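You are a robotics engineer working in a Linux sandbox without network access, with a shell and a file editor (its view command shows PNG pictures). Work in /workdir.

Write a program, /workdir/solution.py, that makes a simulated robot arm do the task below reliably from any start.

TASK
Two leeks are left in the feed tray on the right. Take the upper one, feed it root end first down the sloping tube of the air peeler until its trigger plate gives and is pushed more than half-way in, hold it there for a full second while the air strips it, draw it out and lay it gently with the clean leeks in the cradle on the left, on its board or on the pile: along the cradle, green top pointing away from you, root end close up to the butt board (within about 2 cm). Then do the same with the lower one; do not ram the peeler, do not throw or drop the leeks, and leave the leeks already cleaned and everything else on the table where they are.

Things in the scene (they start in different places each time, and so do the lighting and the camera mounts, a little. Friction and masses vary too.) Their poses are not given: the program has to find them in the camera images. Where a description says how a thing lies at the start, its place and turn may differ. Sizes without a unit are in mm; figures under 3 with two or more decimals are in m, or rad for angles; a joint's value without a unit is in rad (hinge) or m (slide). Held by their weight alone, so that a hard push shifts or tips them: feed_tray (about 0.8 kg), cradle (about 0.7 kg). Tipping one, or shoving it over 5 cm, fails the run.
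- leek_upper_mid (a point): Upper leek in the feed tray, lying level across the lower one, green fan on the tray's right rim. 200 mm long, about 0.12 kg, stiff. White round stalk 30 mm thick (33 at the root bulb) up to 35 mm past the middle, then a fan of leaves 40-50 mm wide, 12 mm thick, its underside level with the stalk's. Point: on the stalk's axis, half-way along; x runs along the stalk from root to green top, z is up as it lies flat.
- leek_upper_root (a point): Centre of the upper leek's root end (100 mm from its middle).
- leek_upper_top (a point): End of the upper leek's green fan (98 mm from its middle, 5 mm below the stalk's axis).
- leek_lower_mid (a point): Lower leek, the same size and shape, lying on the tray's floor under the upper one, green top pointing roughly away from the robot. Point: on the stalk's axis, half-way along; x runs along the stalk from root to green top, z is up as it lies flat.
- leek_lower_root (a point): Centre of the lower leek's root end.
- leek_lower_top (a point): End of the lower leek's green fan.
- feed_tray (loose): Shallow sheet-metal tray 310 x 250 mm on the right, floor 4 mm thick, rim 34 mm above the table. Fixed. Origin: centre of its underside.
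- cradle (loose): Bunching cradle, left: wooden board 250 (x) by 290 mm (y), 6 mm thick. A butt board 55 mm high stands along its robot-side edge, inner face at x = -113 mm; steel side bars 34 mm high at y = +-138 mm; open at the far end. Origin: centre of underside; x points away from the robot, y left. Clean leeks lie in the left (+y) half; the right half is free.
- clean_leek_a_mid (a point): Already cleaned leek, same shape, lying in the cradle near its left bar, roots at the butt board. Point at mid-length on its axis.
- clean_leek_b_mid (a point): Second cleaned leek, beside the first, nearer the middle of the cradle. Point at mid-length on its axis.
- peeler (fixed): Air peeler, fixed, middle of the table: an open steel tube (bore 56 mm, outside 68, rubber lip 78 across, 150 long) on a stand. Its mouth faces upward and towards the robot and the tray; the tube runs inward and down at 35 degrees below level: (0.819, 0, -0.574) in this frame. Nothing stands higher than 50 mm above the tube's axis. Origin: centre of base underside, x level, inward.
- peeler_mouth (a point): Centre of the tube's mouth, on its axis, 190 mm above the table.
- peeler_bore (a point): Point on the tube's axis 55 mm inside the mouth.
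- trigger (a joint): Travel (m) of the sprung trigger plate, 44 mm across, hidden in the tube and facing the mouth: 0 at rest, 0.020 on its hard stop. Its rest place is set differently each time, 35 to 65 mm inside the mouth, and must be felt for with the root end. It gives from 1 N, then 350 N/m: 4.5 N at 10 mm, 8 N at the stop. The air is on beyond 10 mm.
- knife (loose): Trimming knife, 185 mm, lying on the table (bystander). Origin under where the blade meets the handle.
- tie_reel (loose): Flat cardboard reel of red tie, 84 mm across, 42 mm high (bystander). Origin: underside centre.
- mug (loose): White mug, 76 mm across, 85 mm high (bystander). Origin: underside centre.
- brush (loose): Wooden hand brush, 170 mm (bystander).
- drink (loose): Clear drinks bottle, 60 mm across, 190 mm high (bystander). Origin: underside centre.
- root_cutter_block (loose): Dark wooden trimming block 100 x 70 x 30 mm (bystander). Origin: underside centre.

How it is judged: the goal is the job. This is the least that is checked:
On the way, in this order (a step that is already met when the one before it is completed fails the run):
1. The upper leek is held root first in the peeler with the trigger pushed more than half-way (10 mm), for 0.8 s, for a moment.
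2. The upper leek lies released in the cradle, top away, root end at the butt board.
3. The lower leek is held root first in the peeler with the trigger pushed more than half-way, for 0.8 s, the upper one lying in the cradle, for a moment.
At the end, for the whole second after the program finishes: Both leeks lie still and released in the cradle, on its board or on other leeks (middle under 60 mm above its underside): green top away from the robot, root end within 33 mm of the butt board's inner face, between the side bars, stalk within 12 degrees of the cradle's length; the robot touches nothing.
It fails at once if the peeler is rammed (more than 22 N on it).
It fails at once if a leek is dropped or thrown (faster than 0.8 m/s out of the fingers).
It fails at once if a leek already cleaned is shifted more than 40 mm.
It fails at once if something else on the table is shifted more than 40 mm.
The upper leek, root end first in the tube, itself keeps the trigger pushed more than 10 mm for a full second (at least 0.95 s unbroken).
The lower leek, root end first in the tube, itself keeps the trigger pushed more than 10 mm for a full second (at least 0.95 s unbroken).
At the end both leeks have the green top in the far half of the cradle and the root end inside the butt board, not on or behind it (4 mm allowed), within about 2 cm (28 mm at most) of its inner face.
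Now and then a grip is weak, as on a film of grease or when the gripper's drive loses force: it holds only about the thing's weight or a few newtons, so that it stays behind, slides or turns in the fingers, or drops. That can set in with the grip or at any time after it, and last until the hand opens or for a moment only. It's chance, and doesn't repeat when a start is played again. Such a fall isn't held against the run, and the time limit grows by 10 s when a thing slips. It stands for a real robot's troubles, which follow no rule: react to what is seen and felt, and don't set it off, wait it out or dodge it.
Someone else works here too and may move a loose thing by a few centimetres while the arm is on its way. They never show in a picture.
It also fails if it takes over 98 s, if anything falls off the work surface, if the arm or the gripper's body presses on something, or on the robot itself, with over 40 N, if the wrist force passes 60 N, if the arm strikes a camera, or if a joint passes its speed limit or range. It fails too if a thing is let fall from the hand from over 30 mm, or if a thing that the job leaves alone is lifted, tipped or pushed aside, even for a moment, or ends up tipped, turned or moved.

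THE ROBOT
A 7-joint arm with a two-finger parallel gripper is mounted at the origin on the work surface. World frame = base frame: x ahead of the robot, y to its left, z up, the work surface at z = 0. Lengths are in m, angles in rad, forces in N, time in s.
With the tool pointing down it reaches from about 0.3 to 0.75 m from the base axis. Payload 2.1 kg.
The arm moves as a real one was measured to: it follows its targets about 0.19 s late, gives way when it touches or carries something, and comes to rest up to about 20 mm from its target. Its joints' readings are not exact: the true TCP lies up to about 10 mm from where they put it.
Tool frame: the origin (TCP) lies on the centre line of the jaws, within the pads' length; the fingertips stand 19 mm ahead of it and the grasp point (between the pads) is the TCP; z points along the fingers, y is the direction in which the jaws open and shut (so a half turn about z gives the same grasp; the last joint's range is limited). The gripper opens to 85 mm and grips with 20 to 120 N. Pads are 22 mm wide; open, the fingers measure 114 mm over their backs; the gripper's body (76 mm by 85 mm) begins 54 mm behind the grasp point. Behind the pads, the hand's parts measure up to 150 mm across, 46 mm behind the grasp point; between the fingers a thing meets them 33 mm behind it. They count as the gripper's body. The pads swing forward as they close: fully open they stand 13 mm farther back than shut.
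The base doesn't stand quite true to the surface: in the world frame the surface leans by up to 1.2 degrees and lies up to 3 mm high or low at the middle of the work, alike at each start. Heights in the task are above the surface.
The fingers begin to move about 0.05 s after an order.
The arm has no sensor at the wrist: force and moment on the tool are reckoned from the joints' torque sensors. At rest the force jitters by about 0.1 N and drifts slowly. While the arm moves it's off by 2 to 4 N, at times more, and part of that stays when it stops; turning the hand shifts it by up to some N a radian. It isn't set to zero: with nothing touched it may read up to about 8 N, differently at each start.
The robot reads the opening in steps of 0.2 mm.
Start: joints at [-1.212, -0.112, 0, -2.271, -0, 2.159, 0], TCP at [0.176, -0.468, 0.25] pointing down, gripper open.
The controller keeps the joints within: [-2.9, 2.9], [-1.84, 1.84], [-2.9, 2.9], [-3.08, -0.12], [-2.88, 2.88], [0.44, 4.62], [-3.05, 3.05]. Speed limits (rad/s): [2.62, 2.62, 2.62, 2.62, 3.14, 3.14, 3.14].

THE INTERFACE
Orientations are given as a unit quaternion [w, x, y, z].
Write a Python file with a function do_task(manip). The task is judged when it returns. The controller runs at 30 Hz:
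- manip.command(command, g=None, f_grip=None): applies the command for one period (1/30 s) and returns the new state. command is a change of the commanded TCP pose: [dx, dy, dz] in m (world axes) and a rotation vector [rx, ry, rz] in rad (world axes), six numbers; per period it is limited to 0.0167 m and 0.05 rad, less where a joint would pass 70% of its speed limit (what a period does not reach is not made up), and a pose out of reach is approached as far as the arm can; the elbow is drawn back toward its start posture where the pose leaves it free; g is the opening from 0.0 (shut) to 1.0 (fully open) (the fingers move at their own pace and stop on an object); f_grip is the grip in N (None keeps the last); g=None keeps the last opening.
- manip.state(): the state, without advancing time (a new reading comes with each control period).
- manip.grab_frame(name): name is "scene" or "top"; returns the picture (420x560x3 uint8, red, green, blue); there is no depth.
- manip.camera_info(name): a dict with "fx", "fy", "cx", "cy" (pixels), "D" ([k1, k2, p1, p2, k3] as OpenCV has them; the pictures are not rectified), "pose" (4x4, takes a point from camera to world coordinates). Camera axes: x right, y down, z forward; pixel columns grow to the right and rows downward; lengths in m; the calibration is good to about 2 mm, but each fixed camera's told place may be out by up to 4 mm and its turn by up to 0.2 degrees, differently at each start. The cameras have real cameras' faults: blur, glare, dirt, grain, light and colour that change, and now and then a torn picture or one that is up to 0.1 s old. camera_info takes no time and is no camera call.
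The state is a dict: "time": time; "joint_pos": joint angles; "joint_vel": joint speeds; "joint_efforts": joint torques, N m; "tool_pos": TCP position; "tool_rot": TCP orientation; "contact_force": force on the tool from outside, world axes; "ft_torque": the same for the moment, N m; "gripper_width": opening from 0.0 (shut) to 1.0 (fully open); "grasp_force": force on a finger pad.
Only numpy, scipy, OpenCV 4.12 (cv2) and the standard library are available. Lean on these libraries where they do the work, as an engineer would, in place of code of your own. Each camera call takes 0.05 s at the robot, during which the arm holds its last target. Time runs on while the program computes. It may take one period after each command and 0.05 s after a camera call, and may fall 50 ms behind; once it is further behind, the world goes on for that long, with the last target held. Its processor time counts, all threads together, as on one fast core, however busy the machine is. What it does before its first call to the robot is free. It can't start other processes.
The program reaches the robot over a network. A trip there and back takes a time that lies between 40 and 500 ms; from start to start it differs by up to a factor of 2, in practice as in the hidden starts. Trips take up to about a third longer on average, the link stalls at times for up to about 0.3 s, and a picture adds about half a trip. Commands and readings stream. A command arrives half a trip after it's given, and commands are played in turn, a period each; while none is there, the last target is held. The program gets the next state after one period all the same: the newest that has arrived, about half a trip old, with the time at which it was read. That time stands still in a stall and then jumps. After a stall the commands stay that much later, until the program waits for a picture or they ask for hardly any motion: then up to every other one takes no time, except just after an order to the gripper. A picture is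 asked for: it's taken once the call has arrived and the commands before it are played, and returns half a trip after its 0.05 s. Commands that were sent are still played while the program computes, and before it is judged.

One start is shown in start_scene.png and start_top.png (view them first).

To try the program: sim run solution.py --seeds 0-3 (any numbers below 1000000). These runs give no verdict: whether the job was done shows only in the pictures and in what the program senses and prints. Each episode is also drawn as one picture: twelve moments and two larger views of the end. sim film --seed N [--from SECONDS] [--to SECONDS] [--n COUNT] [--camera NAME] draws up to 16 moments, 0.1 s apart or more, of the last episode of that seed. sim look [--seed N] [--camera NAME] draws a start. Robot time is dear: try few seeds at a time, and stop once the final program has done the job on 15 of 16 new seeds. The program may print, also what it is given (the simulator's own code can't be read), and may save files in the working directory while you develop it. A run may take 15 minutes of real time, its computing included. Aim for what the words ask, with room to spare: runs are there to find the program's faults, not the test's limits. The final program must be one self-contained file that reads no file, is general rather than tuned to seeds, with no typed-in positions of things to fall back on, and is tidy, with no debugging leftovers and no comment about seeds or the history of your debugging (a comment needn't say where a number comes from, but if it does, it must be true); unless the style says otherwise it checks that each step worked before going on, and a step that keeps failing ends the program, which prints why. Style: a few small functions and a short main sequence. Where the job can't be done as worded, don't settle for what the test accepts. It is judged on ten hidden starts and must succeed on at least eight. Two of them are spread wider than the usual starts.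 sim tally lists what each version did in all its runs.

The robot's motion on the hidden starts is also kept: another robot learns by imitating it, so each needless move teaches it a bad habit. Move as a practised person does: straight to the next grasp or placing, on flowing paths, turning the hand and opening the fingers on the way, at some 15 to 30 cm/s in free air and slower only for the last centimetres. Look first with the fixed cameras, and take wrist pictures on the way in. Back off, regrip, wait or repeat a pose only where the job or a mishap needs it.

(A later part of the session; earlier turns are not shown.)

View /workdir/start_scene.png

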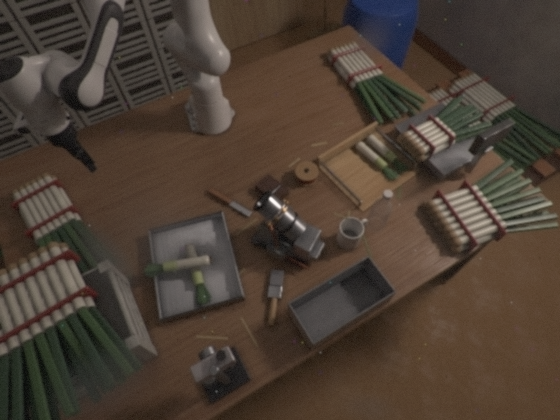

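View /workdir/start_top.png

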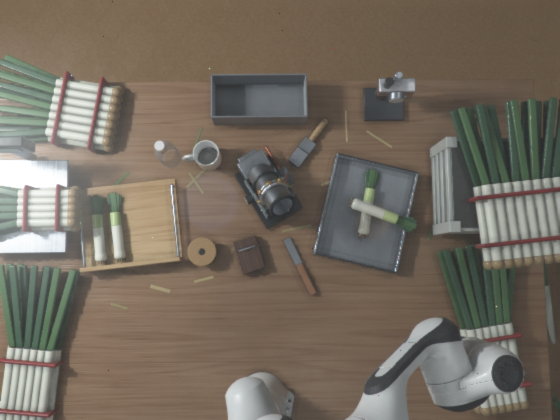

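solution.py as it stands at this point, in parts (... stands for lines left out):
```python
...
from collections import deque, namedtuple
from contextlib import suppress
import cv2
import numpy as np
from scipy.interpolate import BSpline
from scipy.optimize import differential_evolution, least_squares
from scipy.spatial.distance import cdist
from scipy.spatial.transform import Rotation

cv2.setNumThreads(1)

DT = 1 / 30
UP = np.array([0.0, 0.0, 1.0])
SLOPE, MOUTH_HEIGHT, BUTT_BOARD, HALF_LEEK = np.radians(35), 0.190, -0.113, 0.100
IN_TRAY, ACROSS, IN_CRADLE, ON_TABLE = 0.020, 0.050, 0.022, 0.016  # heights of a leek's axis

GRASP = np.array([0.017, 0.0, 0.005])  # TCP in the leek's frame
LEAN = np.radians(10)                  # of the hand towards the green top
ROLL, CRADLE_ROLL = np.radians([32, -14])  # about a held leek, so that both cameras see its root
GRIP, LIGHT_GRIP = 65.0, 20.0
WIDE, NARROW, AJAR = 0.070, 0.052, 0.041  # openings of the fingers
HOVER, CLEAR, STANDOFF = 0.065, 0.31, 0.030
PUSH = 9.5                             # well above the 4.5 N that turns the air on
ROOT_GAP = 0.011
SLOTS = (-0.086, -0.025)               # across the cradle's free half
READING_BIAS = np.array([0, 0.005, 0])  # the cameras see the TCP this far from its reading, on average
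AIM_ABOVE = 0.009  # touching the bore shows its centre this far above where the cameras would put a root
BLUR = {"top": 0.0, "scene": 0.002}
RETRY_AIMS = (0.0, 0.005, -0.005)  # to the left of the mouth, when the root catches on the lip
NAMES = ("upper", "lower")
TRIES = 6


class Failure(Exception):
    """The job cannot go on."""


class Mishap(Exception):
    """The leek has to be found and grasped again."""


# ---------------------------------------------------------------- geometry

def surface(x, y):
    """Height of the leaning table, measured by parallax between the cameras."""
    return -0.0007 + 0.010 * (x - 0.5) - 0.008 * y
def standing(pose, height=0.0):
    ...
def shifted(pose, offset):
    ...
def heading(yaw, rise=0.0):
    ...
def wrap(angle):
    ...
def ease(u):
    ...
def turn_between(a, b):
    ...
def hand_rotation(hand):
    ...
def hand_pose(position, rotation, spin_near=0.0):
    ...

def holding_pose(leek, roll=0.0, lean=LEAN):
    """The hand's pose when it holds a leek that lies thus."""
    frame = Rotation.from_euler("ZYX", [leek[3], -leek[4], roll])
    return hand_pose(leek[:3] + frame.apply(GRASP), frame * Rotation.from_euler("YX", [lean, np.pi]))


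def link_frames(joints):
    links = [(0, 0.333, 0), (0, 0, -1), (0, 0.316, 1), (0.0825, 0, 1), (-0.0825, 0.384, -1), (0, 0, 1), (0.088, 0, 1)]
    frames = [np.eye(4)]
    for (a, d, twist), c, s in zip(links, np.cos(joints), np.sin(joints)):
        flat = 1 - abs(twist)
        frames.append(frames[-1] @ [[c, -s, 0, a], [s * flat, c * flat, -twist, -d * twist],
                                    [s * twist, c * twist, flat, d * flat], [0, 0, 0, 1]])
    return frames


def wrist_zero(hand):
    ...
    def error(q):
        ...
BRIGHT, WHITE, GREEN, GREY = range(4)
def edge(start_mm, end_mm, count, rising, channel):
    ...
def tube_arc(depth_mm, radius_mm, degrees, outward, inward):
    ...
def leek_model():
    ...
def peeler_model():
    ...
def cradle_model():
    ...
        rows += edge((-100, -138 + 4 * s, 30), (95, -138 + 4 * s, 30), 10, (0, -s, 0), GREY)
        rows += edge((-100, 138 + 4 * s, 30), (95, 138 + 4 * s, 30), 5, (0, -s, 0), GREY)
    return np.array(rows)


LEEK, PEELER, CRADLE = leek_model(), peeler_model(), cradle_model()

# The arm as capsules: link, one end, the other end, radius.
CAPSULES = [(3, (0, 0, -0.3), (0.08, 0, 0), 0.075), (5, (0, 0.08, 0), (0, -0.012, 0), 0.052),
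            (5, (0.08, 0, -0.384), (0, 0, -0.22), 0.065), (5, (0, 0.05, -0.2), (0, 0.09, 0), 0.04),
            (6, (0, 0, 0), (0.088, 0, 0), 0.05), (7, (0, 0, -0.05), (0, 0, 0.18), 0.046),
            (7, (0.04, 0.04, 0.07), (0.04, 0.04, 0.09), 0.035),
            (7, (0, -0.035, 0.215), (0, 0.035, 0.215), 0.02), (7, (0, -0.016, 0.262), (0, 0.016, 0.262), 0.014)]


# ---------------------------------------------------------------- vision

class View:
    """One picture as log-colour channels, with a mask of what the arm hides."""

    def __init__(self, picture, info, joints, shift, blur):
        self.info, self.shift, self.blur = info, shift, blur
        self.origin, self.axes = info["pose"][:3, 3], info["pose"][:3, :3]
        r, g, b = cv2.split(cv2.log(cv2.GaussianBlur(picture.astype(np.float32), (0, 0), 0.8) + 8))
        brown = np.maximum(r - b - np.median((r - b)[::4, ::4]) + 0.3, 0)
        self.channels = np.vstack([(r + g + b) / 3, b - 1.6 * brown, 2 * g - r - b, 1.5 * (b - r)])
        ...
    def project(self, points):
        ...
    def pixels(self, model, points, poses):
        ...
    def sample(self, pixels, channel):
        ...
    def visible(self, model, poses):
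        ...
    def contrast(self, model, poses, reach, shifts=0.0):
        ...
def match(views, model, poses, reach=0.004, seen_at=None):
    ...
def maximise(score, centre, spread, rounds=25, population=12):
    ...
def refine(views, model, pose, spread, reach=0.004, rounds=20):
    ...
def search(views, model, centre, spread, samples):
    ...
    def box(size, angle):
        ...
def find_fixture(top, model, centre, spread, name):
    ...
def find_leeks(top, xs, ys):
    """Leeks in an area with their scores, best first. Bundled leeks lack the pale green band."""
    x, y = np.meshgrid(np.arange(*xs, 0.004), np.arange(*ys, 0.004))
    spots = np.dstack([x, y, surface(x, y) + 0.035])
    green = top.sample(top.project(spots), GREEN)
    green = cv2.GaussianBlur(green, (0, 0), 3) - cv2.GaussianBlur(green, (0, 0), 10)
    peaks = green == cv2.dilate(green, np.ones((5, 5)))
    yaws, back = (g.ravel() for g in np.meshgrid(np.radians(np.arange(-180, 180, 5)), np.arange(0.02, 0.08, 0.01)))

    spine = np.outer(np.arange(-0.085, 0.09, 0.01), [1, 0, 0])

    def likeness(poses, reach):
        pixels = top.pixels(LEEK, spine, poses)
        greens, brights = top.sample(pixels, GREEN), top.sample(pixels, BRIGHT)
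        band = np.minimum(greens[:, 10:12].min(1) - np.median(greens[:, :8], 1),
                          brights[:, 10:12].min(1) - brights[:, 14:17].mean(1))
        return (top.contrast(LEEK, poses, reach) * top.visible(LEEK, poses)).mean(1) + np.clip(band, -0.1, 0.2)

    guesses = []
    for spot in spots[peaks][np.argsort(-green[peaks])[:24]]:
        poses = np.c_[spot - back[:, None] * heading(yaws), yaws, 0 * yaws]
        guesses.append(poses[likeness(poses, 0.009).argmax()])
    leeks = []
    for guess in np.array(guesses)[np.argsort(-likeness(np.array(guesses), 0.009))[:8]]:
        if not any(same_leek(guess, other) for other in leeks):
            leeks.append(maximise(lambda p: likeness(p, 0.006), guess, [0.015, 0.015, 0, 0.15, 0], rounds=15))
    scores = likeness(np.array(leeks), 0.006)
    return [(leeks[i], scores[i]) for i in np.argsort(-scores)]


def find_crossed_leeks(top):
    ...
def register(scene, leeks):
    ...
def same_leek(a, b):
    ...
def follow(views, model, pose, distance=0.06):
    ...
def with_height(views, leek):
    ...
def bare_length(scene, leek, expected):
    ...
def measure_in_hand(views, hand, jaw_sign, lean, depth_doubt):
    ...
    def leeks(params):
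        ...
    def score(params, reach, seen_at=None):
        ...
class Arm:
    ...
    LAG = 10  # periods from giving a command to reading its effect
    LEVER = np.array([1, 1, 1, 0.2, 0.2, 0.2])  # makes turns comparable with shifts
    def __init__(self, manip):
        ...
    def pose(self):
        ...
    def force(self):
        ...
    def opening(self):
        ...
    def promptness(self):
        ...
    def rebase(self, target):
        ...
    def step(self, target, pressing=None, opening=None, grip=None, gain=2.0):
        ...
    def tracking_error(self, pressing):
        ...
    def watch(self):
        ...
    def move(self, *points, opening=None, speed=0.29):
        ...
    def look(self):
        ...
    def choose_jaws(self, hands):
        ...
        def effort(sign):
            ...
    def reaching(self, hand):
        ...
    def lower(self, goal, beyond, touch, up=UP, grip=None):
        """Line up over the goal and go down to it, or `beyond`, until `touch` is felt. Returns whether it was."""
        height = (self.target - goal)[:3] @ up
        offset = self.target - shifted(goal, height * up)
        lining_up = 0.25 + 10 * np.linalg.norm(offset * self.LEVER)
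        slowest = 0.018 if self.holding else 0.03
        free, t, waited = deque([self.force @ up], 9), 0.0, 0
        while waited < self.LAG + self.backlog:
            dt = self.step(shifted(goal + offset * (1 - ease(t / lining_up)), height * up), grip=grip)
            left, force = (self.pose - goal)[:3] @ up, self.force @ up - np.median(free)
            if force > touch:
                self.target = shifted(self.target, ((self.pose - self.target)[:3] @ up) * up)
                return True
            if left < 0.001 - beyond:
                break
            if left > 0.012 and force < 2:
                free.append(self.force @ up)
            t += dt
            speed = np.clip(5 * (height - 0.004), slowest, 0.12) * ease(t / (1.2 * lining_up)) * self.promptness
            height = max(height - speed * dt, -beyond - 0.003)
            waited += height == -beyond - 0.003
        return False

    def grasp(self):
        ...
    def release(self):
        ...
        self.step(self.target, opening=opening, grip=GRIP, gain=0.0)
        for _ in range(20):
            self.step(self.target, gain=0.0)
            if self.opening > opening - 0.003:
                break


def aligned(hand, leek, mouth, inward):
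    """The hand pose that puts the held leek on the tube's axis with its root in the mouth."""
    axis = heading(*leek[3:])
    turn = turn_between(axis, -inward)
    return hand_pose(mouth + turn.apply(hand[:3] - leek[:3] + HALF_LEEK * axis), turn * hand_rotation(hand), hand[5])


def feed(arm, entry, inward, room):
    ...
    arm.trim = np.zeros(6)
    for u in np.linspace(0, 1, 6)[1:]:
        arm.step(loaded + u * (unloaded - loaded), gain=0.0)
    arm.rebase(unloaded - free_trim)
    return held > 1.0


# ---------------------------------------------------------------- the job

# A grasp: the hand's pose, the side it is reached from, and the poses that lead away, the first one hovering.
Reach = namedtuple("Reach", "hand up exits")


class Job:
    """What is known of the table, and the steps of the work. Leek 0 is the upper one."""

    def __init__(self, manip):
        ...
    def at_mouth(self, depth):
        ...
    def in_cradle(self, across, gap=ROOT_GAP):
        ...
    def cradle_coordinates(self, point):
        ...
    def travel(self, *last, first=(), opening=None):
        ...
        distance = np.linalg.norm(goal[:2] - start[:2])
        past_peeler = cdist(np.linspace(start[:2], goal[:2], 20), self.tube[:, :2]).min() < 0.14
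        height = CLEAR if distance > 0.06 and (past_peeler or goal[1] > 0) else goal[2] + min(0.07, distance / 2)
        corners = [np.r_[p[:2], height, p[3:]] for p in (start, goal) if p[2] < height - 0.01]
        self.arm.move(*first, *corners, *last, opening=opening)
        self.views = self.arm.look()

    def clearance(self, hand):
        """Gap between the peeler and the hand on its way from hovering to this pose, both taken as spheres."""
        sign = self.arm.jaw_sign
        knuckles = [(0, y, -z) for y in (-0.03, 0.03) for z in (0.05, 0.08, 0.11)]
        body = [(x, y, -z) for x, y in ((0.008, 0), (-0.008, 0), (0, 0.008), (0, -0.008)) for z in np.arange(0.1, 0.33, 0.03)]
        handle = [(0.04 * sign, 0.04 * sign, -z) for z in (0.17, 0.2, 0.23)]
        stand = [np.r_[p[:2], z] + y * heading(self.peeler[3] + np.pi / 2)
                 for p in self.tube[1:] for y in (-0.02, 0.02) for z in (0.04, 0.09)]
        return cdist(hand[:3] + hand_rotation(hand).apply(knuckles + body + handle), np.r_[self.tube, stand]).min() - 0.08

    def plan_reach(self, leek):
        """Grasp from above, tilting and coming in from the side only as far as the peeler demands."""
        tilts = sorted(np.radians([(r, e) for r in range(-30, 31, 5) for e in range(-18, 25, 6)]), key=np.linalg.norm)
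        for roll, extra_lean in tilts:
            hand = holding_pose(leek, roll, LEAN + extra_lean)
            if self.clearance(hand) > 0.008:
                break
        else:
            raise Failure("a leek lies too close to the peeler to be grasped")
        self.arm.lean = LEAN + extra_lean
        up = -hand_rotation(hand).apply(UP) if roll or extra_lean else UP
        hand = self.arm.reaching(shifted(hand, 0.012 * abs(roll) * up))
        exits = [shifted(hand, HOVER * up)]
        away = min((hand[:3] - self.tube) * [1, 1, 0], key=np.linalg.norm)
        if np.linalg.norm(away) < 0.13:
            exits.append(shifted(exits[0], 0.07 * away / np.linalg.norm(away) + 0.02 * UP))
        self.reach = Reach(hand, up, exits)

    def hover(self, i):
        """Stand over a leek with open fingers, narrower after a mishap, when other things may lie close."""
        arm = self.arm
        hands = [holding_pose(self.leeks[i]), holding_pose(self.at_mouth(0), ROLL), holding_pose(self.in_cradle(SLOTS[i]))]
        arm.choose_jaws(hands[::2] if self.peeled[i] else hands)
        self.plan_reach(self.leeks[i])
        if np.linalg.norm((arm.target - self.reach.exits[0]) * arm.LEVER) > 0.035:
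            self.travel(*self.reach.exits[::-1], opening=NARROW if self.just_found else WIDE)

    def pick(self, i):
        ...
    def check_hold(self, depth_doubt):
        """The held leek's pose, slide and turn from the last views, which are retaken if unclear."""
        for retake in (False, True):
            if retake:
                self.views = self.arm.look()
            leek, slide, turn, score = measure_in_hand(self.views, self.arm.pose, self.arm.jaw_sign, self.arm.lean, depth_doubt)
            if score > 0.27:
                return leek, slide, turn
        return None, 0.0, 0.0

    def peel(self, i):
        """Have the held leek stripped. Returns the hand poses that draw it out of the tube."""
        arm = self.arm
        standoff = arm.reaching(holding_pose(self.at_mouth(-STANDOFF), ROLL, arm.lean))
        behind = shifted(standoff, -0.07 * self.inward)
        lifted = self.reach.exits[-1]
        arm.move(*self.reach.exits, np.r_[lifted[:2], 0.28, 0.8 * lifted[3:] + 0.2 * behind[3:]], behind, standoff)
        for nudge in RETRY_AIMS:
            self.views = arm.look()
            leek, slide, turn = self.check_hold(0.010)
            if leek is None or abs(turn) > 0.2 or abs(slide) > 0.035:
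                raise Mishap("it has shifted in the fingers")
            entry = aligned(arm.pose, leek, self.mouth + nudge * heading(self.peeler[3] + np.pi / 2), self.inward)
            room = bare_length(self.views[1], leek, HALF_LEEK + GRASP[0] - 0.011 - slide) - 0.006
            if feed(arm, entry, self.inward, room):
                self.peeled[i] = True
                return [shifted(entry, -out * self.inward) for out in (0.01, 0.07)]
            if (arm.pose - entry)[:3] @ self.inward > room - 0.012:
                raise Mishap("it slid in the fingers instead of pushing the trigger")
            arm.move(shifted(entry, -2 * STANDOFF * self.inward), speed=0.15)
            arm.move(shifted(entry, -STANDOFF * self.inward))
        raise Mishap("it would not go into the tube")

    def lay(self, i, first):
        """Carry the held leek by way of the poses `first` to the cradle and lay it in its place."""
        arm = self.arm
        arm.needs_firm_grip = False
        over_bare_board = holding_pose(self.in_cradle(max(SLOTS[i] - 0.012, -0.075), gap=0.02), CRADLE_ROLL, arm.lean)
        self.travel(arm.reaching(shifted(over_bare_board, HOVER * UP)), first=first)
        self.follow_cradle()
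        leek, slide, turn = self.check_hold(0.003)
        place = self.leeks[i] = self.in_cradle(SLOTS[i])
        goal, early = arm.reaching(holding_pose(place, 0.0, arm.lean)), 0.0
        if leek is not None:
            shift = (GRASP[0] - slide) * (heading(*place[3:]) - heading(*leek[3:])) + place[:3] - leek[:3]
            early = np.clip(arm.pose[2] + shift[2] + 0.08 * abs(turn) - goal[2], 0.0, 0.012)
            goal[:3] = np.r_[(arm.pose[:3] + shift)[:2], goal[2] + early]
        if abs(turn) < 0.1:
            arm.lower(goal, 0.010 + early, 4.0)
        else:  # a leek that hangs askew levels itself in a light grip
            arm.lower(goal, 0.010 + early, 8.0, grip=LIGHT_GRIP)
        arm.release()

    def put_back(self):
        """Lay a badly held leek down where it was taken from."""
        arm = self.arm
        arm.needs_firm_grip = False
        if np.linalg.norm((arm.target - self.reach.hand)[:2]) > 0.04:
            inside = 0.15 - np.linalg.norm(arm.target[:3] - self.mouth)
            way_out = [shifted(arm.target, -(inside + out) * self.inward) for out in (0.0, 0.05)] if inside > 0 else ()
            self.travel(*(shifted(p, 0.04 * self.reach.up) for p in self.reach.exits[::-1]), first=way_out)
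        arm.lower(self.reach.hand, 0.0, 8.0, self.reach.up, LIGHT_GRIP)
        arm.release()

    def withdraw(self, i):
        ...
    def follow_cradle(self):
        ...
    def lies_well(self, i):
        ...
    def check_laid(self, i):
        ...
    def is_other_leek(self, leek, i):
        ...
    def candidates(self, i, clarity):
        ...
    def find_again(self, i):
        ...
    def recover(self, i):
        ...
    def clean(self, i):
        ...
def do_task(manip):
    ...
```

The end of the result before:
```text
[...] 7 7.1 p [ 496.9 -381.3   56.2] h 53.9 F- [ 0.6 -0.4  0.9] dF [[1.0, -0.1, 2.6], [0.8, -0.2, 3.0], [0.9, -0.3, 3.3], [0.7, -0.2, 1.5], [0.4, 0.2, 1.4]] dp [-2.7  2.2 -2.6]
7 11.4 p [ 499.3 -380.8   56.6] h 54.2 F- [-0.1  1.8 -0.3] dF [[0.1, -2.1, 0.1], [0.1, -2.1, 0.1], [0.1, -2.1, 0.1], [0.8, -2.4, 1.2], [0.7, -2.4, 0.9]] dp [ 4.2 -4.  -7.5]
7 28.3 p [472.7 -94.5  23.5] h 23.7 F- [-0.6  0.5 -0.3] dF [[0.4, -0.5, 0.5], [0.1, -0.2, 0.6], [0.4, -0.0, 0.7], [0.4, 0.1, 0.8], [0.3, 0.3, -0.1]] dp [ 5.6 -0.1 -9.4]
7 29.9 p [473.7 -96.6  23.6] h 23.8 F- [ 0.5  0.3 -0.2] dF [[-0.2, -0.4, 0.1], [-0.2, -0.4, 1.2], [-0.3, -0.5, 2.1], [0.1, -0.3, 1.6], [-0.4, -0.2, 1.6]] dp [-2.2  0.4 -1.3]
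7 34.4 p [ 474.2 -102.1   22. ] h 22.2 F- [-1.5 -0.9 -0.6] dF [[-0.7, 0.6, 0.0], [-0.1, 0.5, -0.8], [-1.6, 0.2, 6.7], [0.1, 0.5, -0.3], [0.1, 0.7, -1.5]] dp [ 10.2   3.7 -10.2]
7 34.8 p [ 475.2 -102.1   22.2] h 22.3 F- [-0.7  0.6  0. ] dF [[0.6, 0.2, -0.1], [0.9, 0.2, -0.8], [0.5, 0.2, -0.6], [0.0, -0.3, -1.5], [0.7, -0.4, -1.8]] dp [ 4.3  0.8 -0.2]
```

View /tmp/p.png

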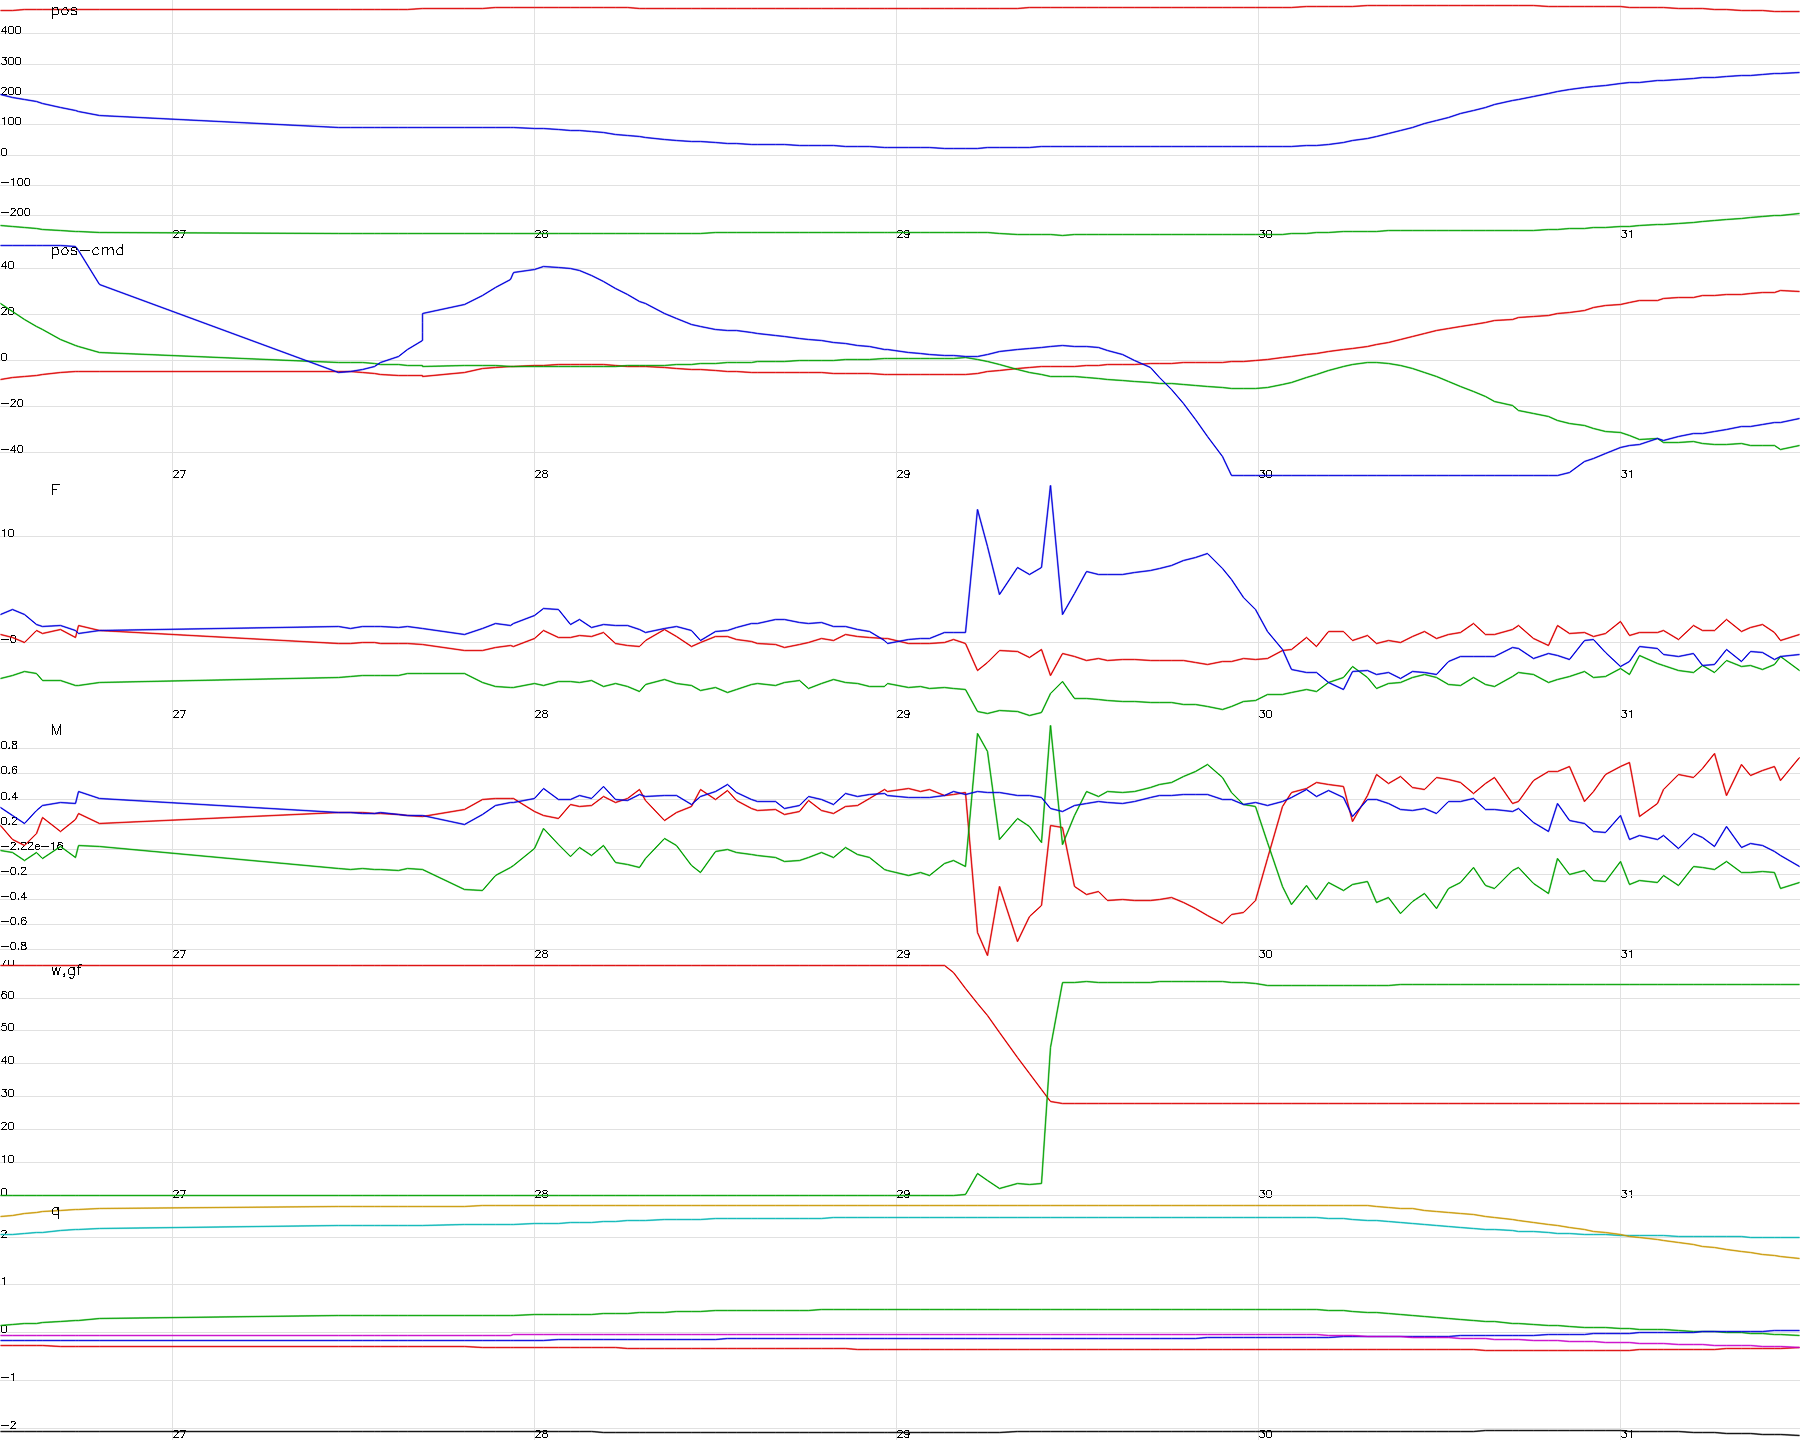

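```bash
cd /workdir/dev && cat common.py | head -40; python3 - <<'E'
import sys;sys.path.insert(0,'/workdir')
from solution import *
import types
J=Job.__new__(Job);J.peeler=np.array([.605,-.139,0,.52]);J.inward=heading(.52,-SLOPE);J.tube=J.peeler[:3]+.19*UP+np.outer(np.linspace(.015,.17,8),J.inward)
leek=np.array([.55,-.16,.016,-.44,0])
for sign in(1,-1):
    J.arm=types.SimpleNamespace(jaw_sign=sign)
    print(np.array([[J.clearance(holding_pose(leek,np.radians(r),LEAN+np.radians(e)))*1e3 for r in range(-30,31,5)] for e in range(-18,25,6)]).round().astype(int))
import pickle
d=pickle.load(open('/workdir/data/r0.pkl','rb'));f=[x for x in d['frames']]
cv2.imwrite('/tmp/d.png',np.hstack([cv2.resize(f[-2][1][100:300,180:400],None,fx=4,fy=4,interpolation=cv2.INTER_CUBIC),cv2.resize(f[-1][1][140:340,160:380],None,fx=4,fy=4,interpolation=cv2.INTER_CUBIC)])[...,::-1])
E
```

View /tmp/d.png

```text
import pickle,cv2,numpy as np
def load(s): return pickle.load(open(f'/workdir/data/c{s}.pkl','rb'))
def montage(ims,cols,name,scale=1):
    ims=list(ims)
    while len(ims)%cols: ims.append(np.zeros_like(ims[0]))
    m=np.vstack([np.hstack(ims[i:i+cols]) for i in range(0,len(ims),cols)])
    if scale!=1: m=cv2.resize(m,None,fx=scale,fy=scale,interpolation=cv2.INTER_CUBIC)
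    if m.ndim==3: m=m[...,::-1]
    cv2.imwrite(name,m)
def proj(info,P):
    T=np.linalg.inv(info['pose']); P=np.asarray(P,float); c=P@T[:3,:3].T+T[:3,3]
    x=c[...,0]/c[...,2]; y=c[...,1]/c[...,2]; r=x*x+y*y; k=1+info['D'][0]*r+info['D'][1]*r*r
    return np.stack([info['fx']*x*k+info['cx'],info['fy']*y*k+info['cy']],-1)
def ortho(im,info,z,x0,x1,y0,y1,res):
    xs=np.arange(x1,x0,-res); ys=np.arange(y1,y0,-res)
    X,Y=np.meshgrid(xs,ys,indexing='ij'); uv=proj(info,np.stack([X,Y,0*X+z],-1)).astype(np.float32)
    return cv2.remap(im,uv[...,0],uv[...,1],cv2.INTER_CUBIC)
[[-62 -56 -44 -34 -30 -24 -19 -15 -11  -7  -3   2   7]
 [-72 -62 -50 -49 -43 -33 -23 -18 -14  -9  -5   0   3]
 [-59 -57 -63 -63 -54 -44 -31 -20 -16 -11  -8  -4   0]
 [-69 -71 -69 -69 -62 -49 -35 -24 -19 -15 -11  -8  -4]
 [-74 -72 -71 -64 -56 -46 -35 -30 -25 -19 -15 -11  -7]
 [-74 -66 -61 -53 -50 -46 -42 -36 -30 -24 -18 -15 -11]
 [-69 -64 -65 -62 -56 -52 -47 -42 -35 -29 -22 -18 -14]
 [-74 -73 -71 -68 -61 -56 -51 -45 -39 -33 -26 -20 -16]]
[[-39 -39 -38 -34 -30 -24 -19 -15 -11  -7  -3   2   7]
 [-49 -47 -50 -49 -43 -33 -23 -18 -14  -9  -5   0   3]
 [-59 -57 -63 -63 -54 -44 -31 -20 -16 -11  -8  -4   0]
 [-69 -71 -69 -69 -62 -49 -35 -28 -19 -15 -11  -8  -4]
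 [-74 -72 -71 -64 -56 -55 -51 -40 -27 -19 -15 -11  -7]
 [-74 -66 -61 -56 -62 -70 -62 -48 -33 -24 -18 -15 -11]
 [-69 -64 -65 -63 -68 -65 -60 -47 -35 -29 -22 -18 -14]
 [-74 -73 -71 -68 -61 -56 -51 -45 -39 -33 -26 -20 -16]]
```

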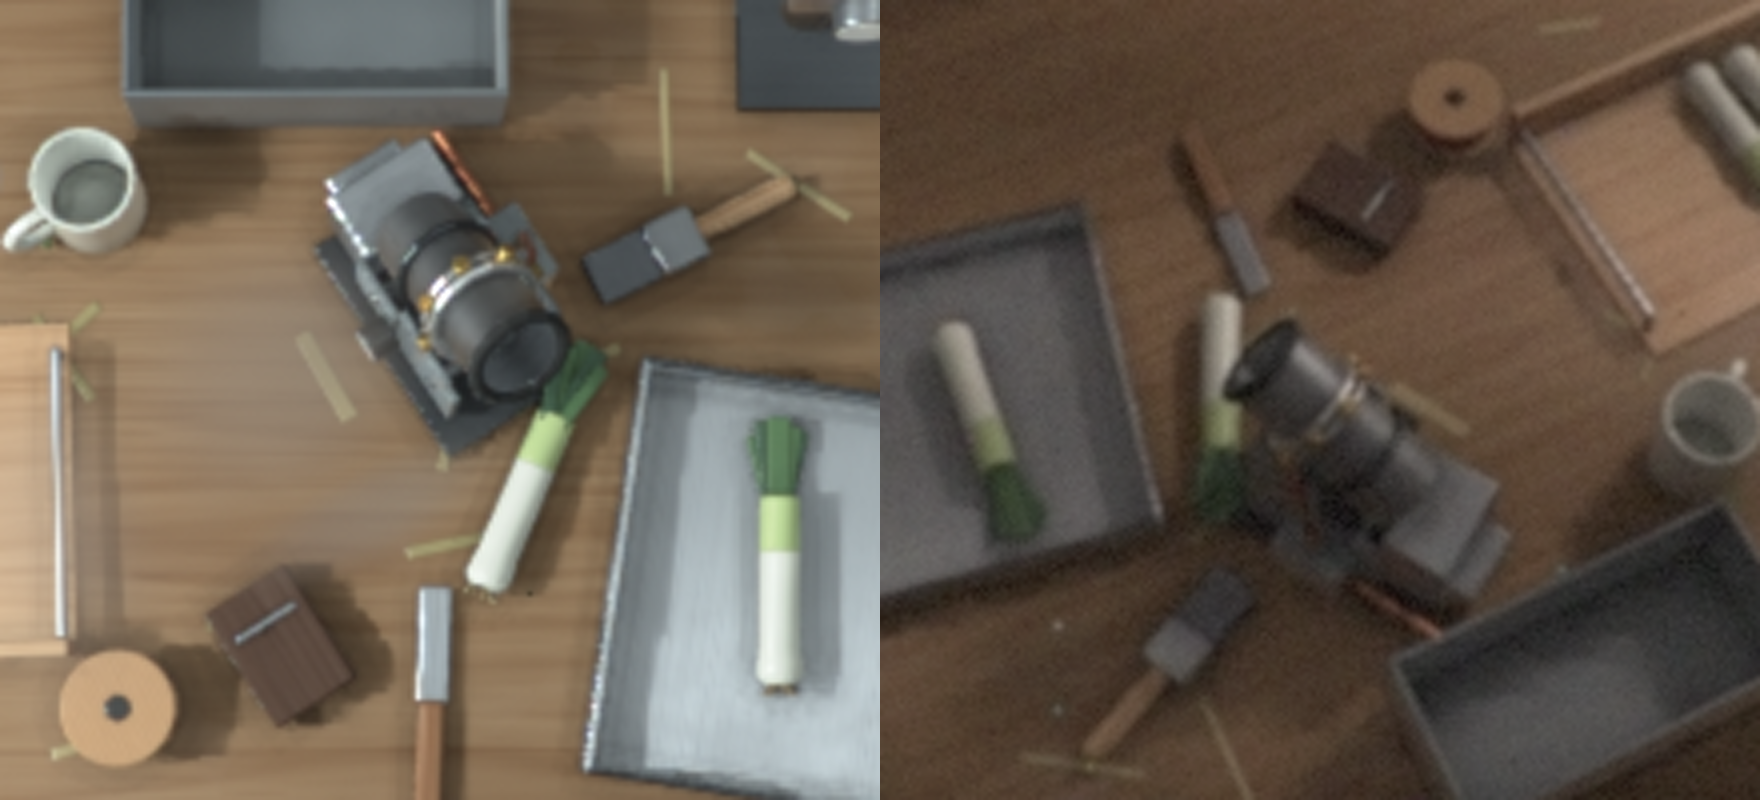

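```bash
cd /workdir && cp solution.py dev/v17.py && python3 - <<'E'
s=open('solution.py').read()
def R(a,b):
    global s
    assert s.count(a)==1,a
    s=s.replace(a,b)
a=s.index('DT = 1 / 30');b=s.index('class Failure')
s=s[:a]+'''DT = 1 / 30
UP = np.array([0.0, 0.0, 1.0])
NAMES = ("upper", "lower")
TRIES = 6

# The things.
SLOPE, MOUTH_HEIGHT, BUTT_BOARD, HALF_LEEK = np.radians(35), 0.190, -0.113, 0.100
IN_TRAY, ACROSS, IN_CRADLE, ON_TABLE = 0.020, 0.050, 0.022, 0.016  # heights of a leek's axis

# How they are handled.
GRASP = np.array([0.017, 0.0, 0.008])       # TCP in the leek's frame; the closing pads clear the floor
LEAN = np.radians(10)                       # of the hand towards the green top
ROLL, CRADLE_ROLL = np.radians([32, -14])   # about a held leek, so that both cameras see its root
GRIP, LIGHT_GRIP = 65.0, 20.0
WIDE, NARROW, AJAR = 0.070, 0.052, 0.041    # openings of the fingers
HOVER, CLEAR = 0.065, 0.31                  # above a grasp; height that passes over the peeler
STANDOFF = 0.030                            # of the root from the mouth while it is sighted
PUSH = 9.5                                  # well above the 4.5 N that turns the air on
RETRY_AIMS = (0.0, 0.005, -0.005)           # to the left of the mouth, when the root catches on the lip
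ROOT_GAP = 0.011                            # to the butt board
SLOTS = (-0.086, -0.025)                    # across the cradle's free half

# Calibration of the rig.
READING_BIAS = np.array([0.0, 0.005, 0.0])  # the cameras see the TCP this far from its reading, on average
AIM_ABOVE = 0.009                           # touch puts the bore's centre this far above where the cameras do
BLUR = {"top": 0.0, "scene": 0.002}         # extra width of an edge in each camera's pictures


'''+s[b:]
R('''def link_frames(joints):
    links = [(0, 0.333, 0), (0, 0, -1), (0, 0.316, 1), (0.0825, 0, 1), (-0.0825, 0.384, -1), (0, 0, 1), (0.088, 0, 1)]
''','''def link_frames(joints):
    """The frames of the base and the seven links, from modified Denavit-Hartenberg parameters."""
    links = [(0, 0.333, 0), (0, 0, -1), (0, 0.316, 1), (0.0825, 0, 1), (-0.0825, 0.384, -1), (0, 0, 1), (0.088, 0, 1)]
''')
al=s[s.index('def aligned('):s.index('def feed(')]
s=s.replace(al,'')
R('def link_frames(',al+'def link_frames(')
R('def feed(','# ---------------------------------------------------------------- the job\n\ndef feed(')
R('''# ---------------------------------------------------------------- the job

# A grasp:''','# A grasp:')
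a=s.index('# The arm as capsules');b=s.index('# ---------------------------------------------------------------- vision')
s=s[:a]+'''# The arm as capsules: link, one end, the other end, radius.
CAPSULES = [(3, (0, 0, -0.3), (0.08, 0, 0), 0.075),
            (5, (0, 0.08, 0), (0, -0.012, 0), 0.052),
            (5, (0.08, 0, -0.384), (0, 0, -0.22), 0.065),
            (5, (0, 0.05, -0.2), (0, 0.09, 0), 0.04),
            (6, (0, 0, 0), (0.088, 0, 0), 0.05),
            (7, (0, 0, -0.05), (0, 0, 0.18), 0.046),
            (7, (0.04, 0.04, 0.07), (0.04, 0.04, 0.09), 0.035),
            (7, (0, -0.035, 0.215), (0, 0.035, 0.215), 0.02),
            (7, (0, -0.016, 0.262), (0, 0.016, 0.262), 0.014)]


'''+s[b:]
a=s.index('    def clearance(');b=s.index('    def plan_reach')
s=s[:a]+'''    def clearance(self, hand):
        """Gap between the peeler and the hand on its way from hovering to this pose, both taken as spheres."""
        side = 0.04 * self.arm.jaw_sign
        knuckles = [(0, y, -z, 0.028) for y in (-0.038, 0.038) for z in (0.04, 0.07, 0.10)]
        body = [(0, 0, -z, 0.051) for z in np.arange(0.08, 0.33, 0.03)]
        handle = [(side, side, -z, 0.042) for z in (0.17, 0.2, 0.23)]
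        spheres = np.array(knuckles + body + handle)
        stand = [np.r_[p[:2], z] + y * heading(self.peeler[3] + np.pi / 2)
                 for p in self.tube[1:] for y in (-0.02, 0.02) for z in (0.04, 0.09)]
        distances = cdist(np.r_[self.tube, stand], hand[:3] + hand_rotation(hand).apply(spheres[:, :3]))
        return (distances - spheres[:, 3] - 0.037).min()

'''+s[b:]
R('''        hands = [holding_pose(self.leeks[i]), holding_pose(self.at_mouth(0), ROLL), holding_pose(self.in_cradle(SLOTS[i]))]
        arm.choose_jaws(hands[::2] if self.peeled[i] else hands)
''','''        at_peeler = [] if self.peeled[i] else [holding_pose(self.at_mouth(0), ROLL)]
        arm.choose_jaws([holding_pose(self.leeks[i]), *at_peeler, holding_pose(self.in_cradle(SLOTS[i]))])
''')
R('''        for retake in (False, True):
            if retake:
                self.views = self.arm.look()
            leek, slide, turn, score = measure_in_hand(self.views, self.arm.pose, self.arm.jaw_sign, self.arm.lean, depth_doubt)
''','''        arm = self.arm
        for retake in (False, True):
            if retake:
                self.views = arm.look()
            leek, slide, turn, score = measure_in_hand(self.views, arm.pose, arm.jaw_sign, arm.lean, depth_doubt)
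''')
R('if left < 0.001 - beyond:','if left < 0.004 - beyond:')
R('''            height = max(height - speed * dt, -beyond - 0.003)
            waited += height == -beyond - 0.003
''','''            height = max(height - speed * dt, -beyond)
            waited += height == -beyond
''')
R('arm.lower(goal, 0.010 + early, 4.0)','arm.lower(goal, 0.016 + early, 4.0)')
R('arm.lower(goal, 0.010 + early, 8.0, grip','arm.lower(goal, 0.016 + early, 8.0, grip')
R('arm.lower(self.reach.hand, 0.0, 8.0, self.reach.up, LIGHT_GRIP)','arm.lower(self.reach.hand, 0.003, 8.0, self.reach.up, LIGHT_GRIP)')
R('''    yaws, back = (g.ravel() for g in np.meshgrid(np.radians(np.arange(-180, 180, 5)), np.arange(0.02, 0.08, 0.01)))

''','''    yaws, back = (g.ravel() for g in np.meshgrid(np.radians(np.arange(-180, 180, 5)), np.arange(0.02, 0.08, 0.01)))
''')
open('solution.py','w').write(s)
E
awk 'length>120{print FILENAME": "FNR": "length}' solution.py; python3 -m pyflakes solution.py 2>&1 | head; python3 - <<'E'
from solution import *
import types
J=Job.__new__(Job);J.peeler=np.array([.605,-.139,0,.52]);J.inward=heading(.52,-SLOPE);J.tube=J.peeler[:3]+.19*UP+np.outer(np.linspace(.015,.17,8),J.inward)
leek=np.array([.55,-.16,.016,-.44,0])
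for sign in(1,-1):
    J.arm=types.SimpleNamespace(jaw_sign=sign)
    print(np.array([[J.clearance(holding_pose(leek,np.radians(r),LEAN+np.radians(e)))*1e3 for r in range(-30,31,5)] for e in range(-18,25,6)]).round().astype(int))
E
```

```text
[[-59 -54 -42 -33 -29 -21 -13  -6  -3   0   4   8  12]
 [-68 -60 -50 -50 -44 -35 -23 -11  -5  -2   2   6  11]
 [-57 -58 -67 -67 -58 -45 -31 -17  -7  -4   0   5   8]
 [-64 -73 -80 -80 -65 -50 -35 -20  -9  -5  -1   2   5]
 [-78 -80 -75 -70 -60 -47 -33 -19 -15 -10  -4  -1   2]
 [-75 -68 -63 -54 -47 -38 -29 -25 -21 -15 -10  -4  -1]
 [-70 -63 -56 -50 -47 -41 -34 -30 -26 -20 -14  -8  -3]
 [-74 -66 -59 -59 -56 -48 -40 -34 -30 -24 -18 -12  -6]]
[[-38 -32 -33 -33 -29 -21 -13  -6  -3   0   4   8  12]
 [-43 -45 -50 -50 -44 -35 -23 -11  -5  -2   2   6  11]
 [-52 -58 -67 -67 -58 -45 -31 -17  -7  -4   0   5   8]
 [-64 -73 -80 -80 -65 -50 -35 -25 -15  -5  -1   2   5]
 [-78 -80 -75 -70 -60 -53 -48 -38 -25 -11  -4  -1   2]
 [-75 -68 -63 -54 -59 -67 -59 -45 -30 -15 -10  -4  -1]
 [-70 -63 -58 -60 -64 -63 -57 -45 -30 -20 -14  -8  -3]
 [-74 -66 -60 -61 -56 -51 -45 -37 -30 -24 -18 -12  -6]]
```

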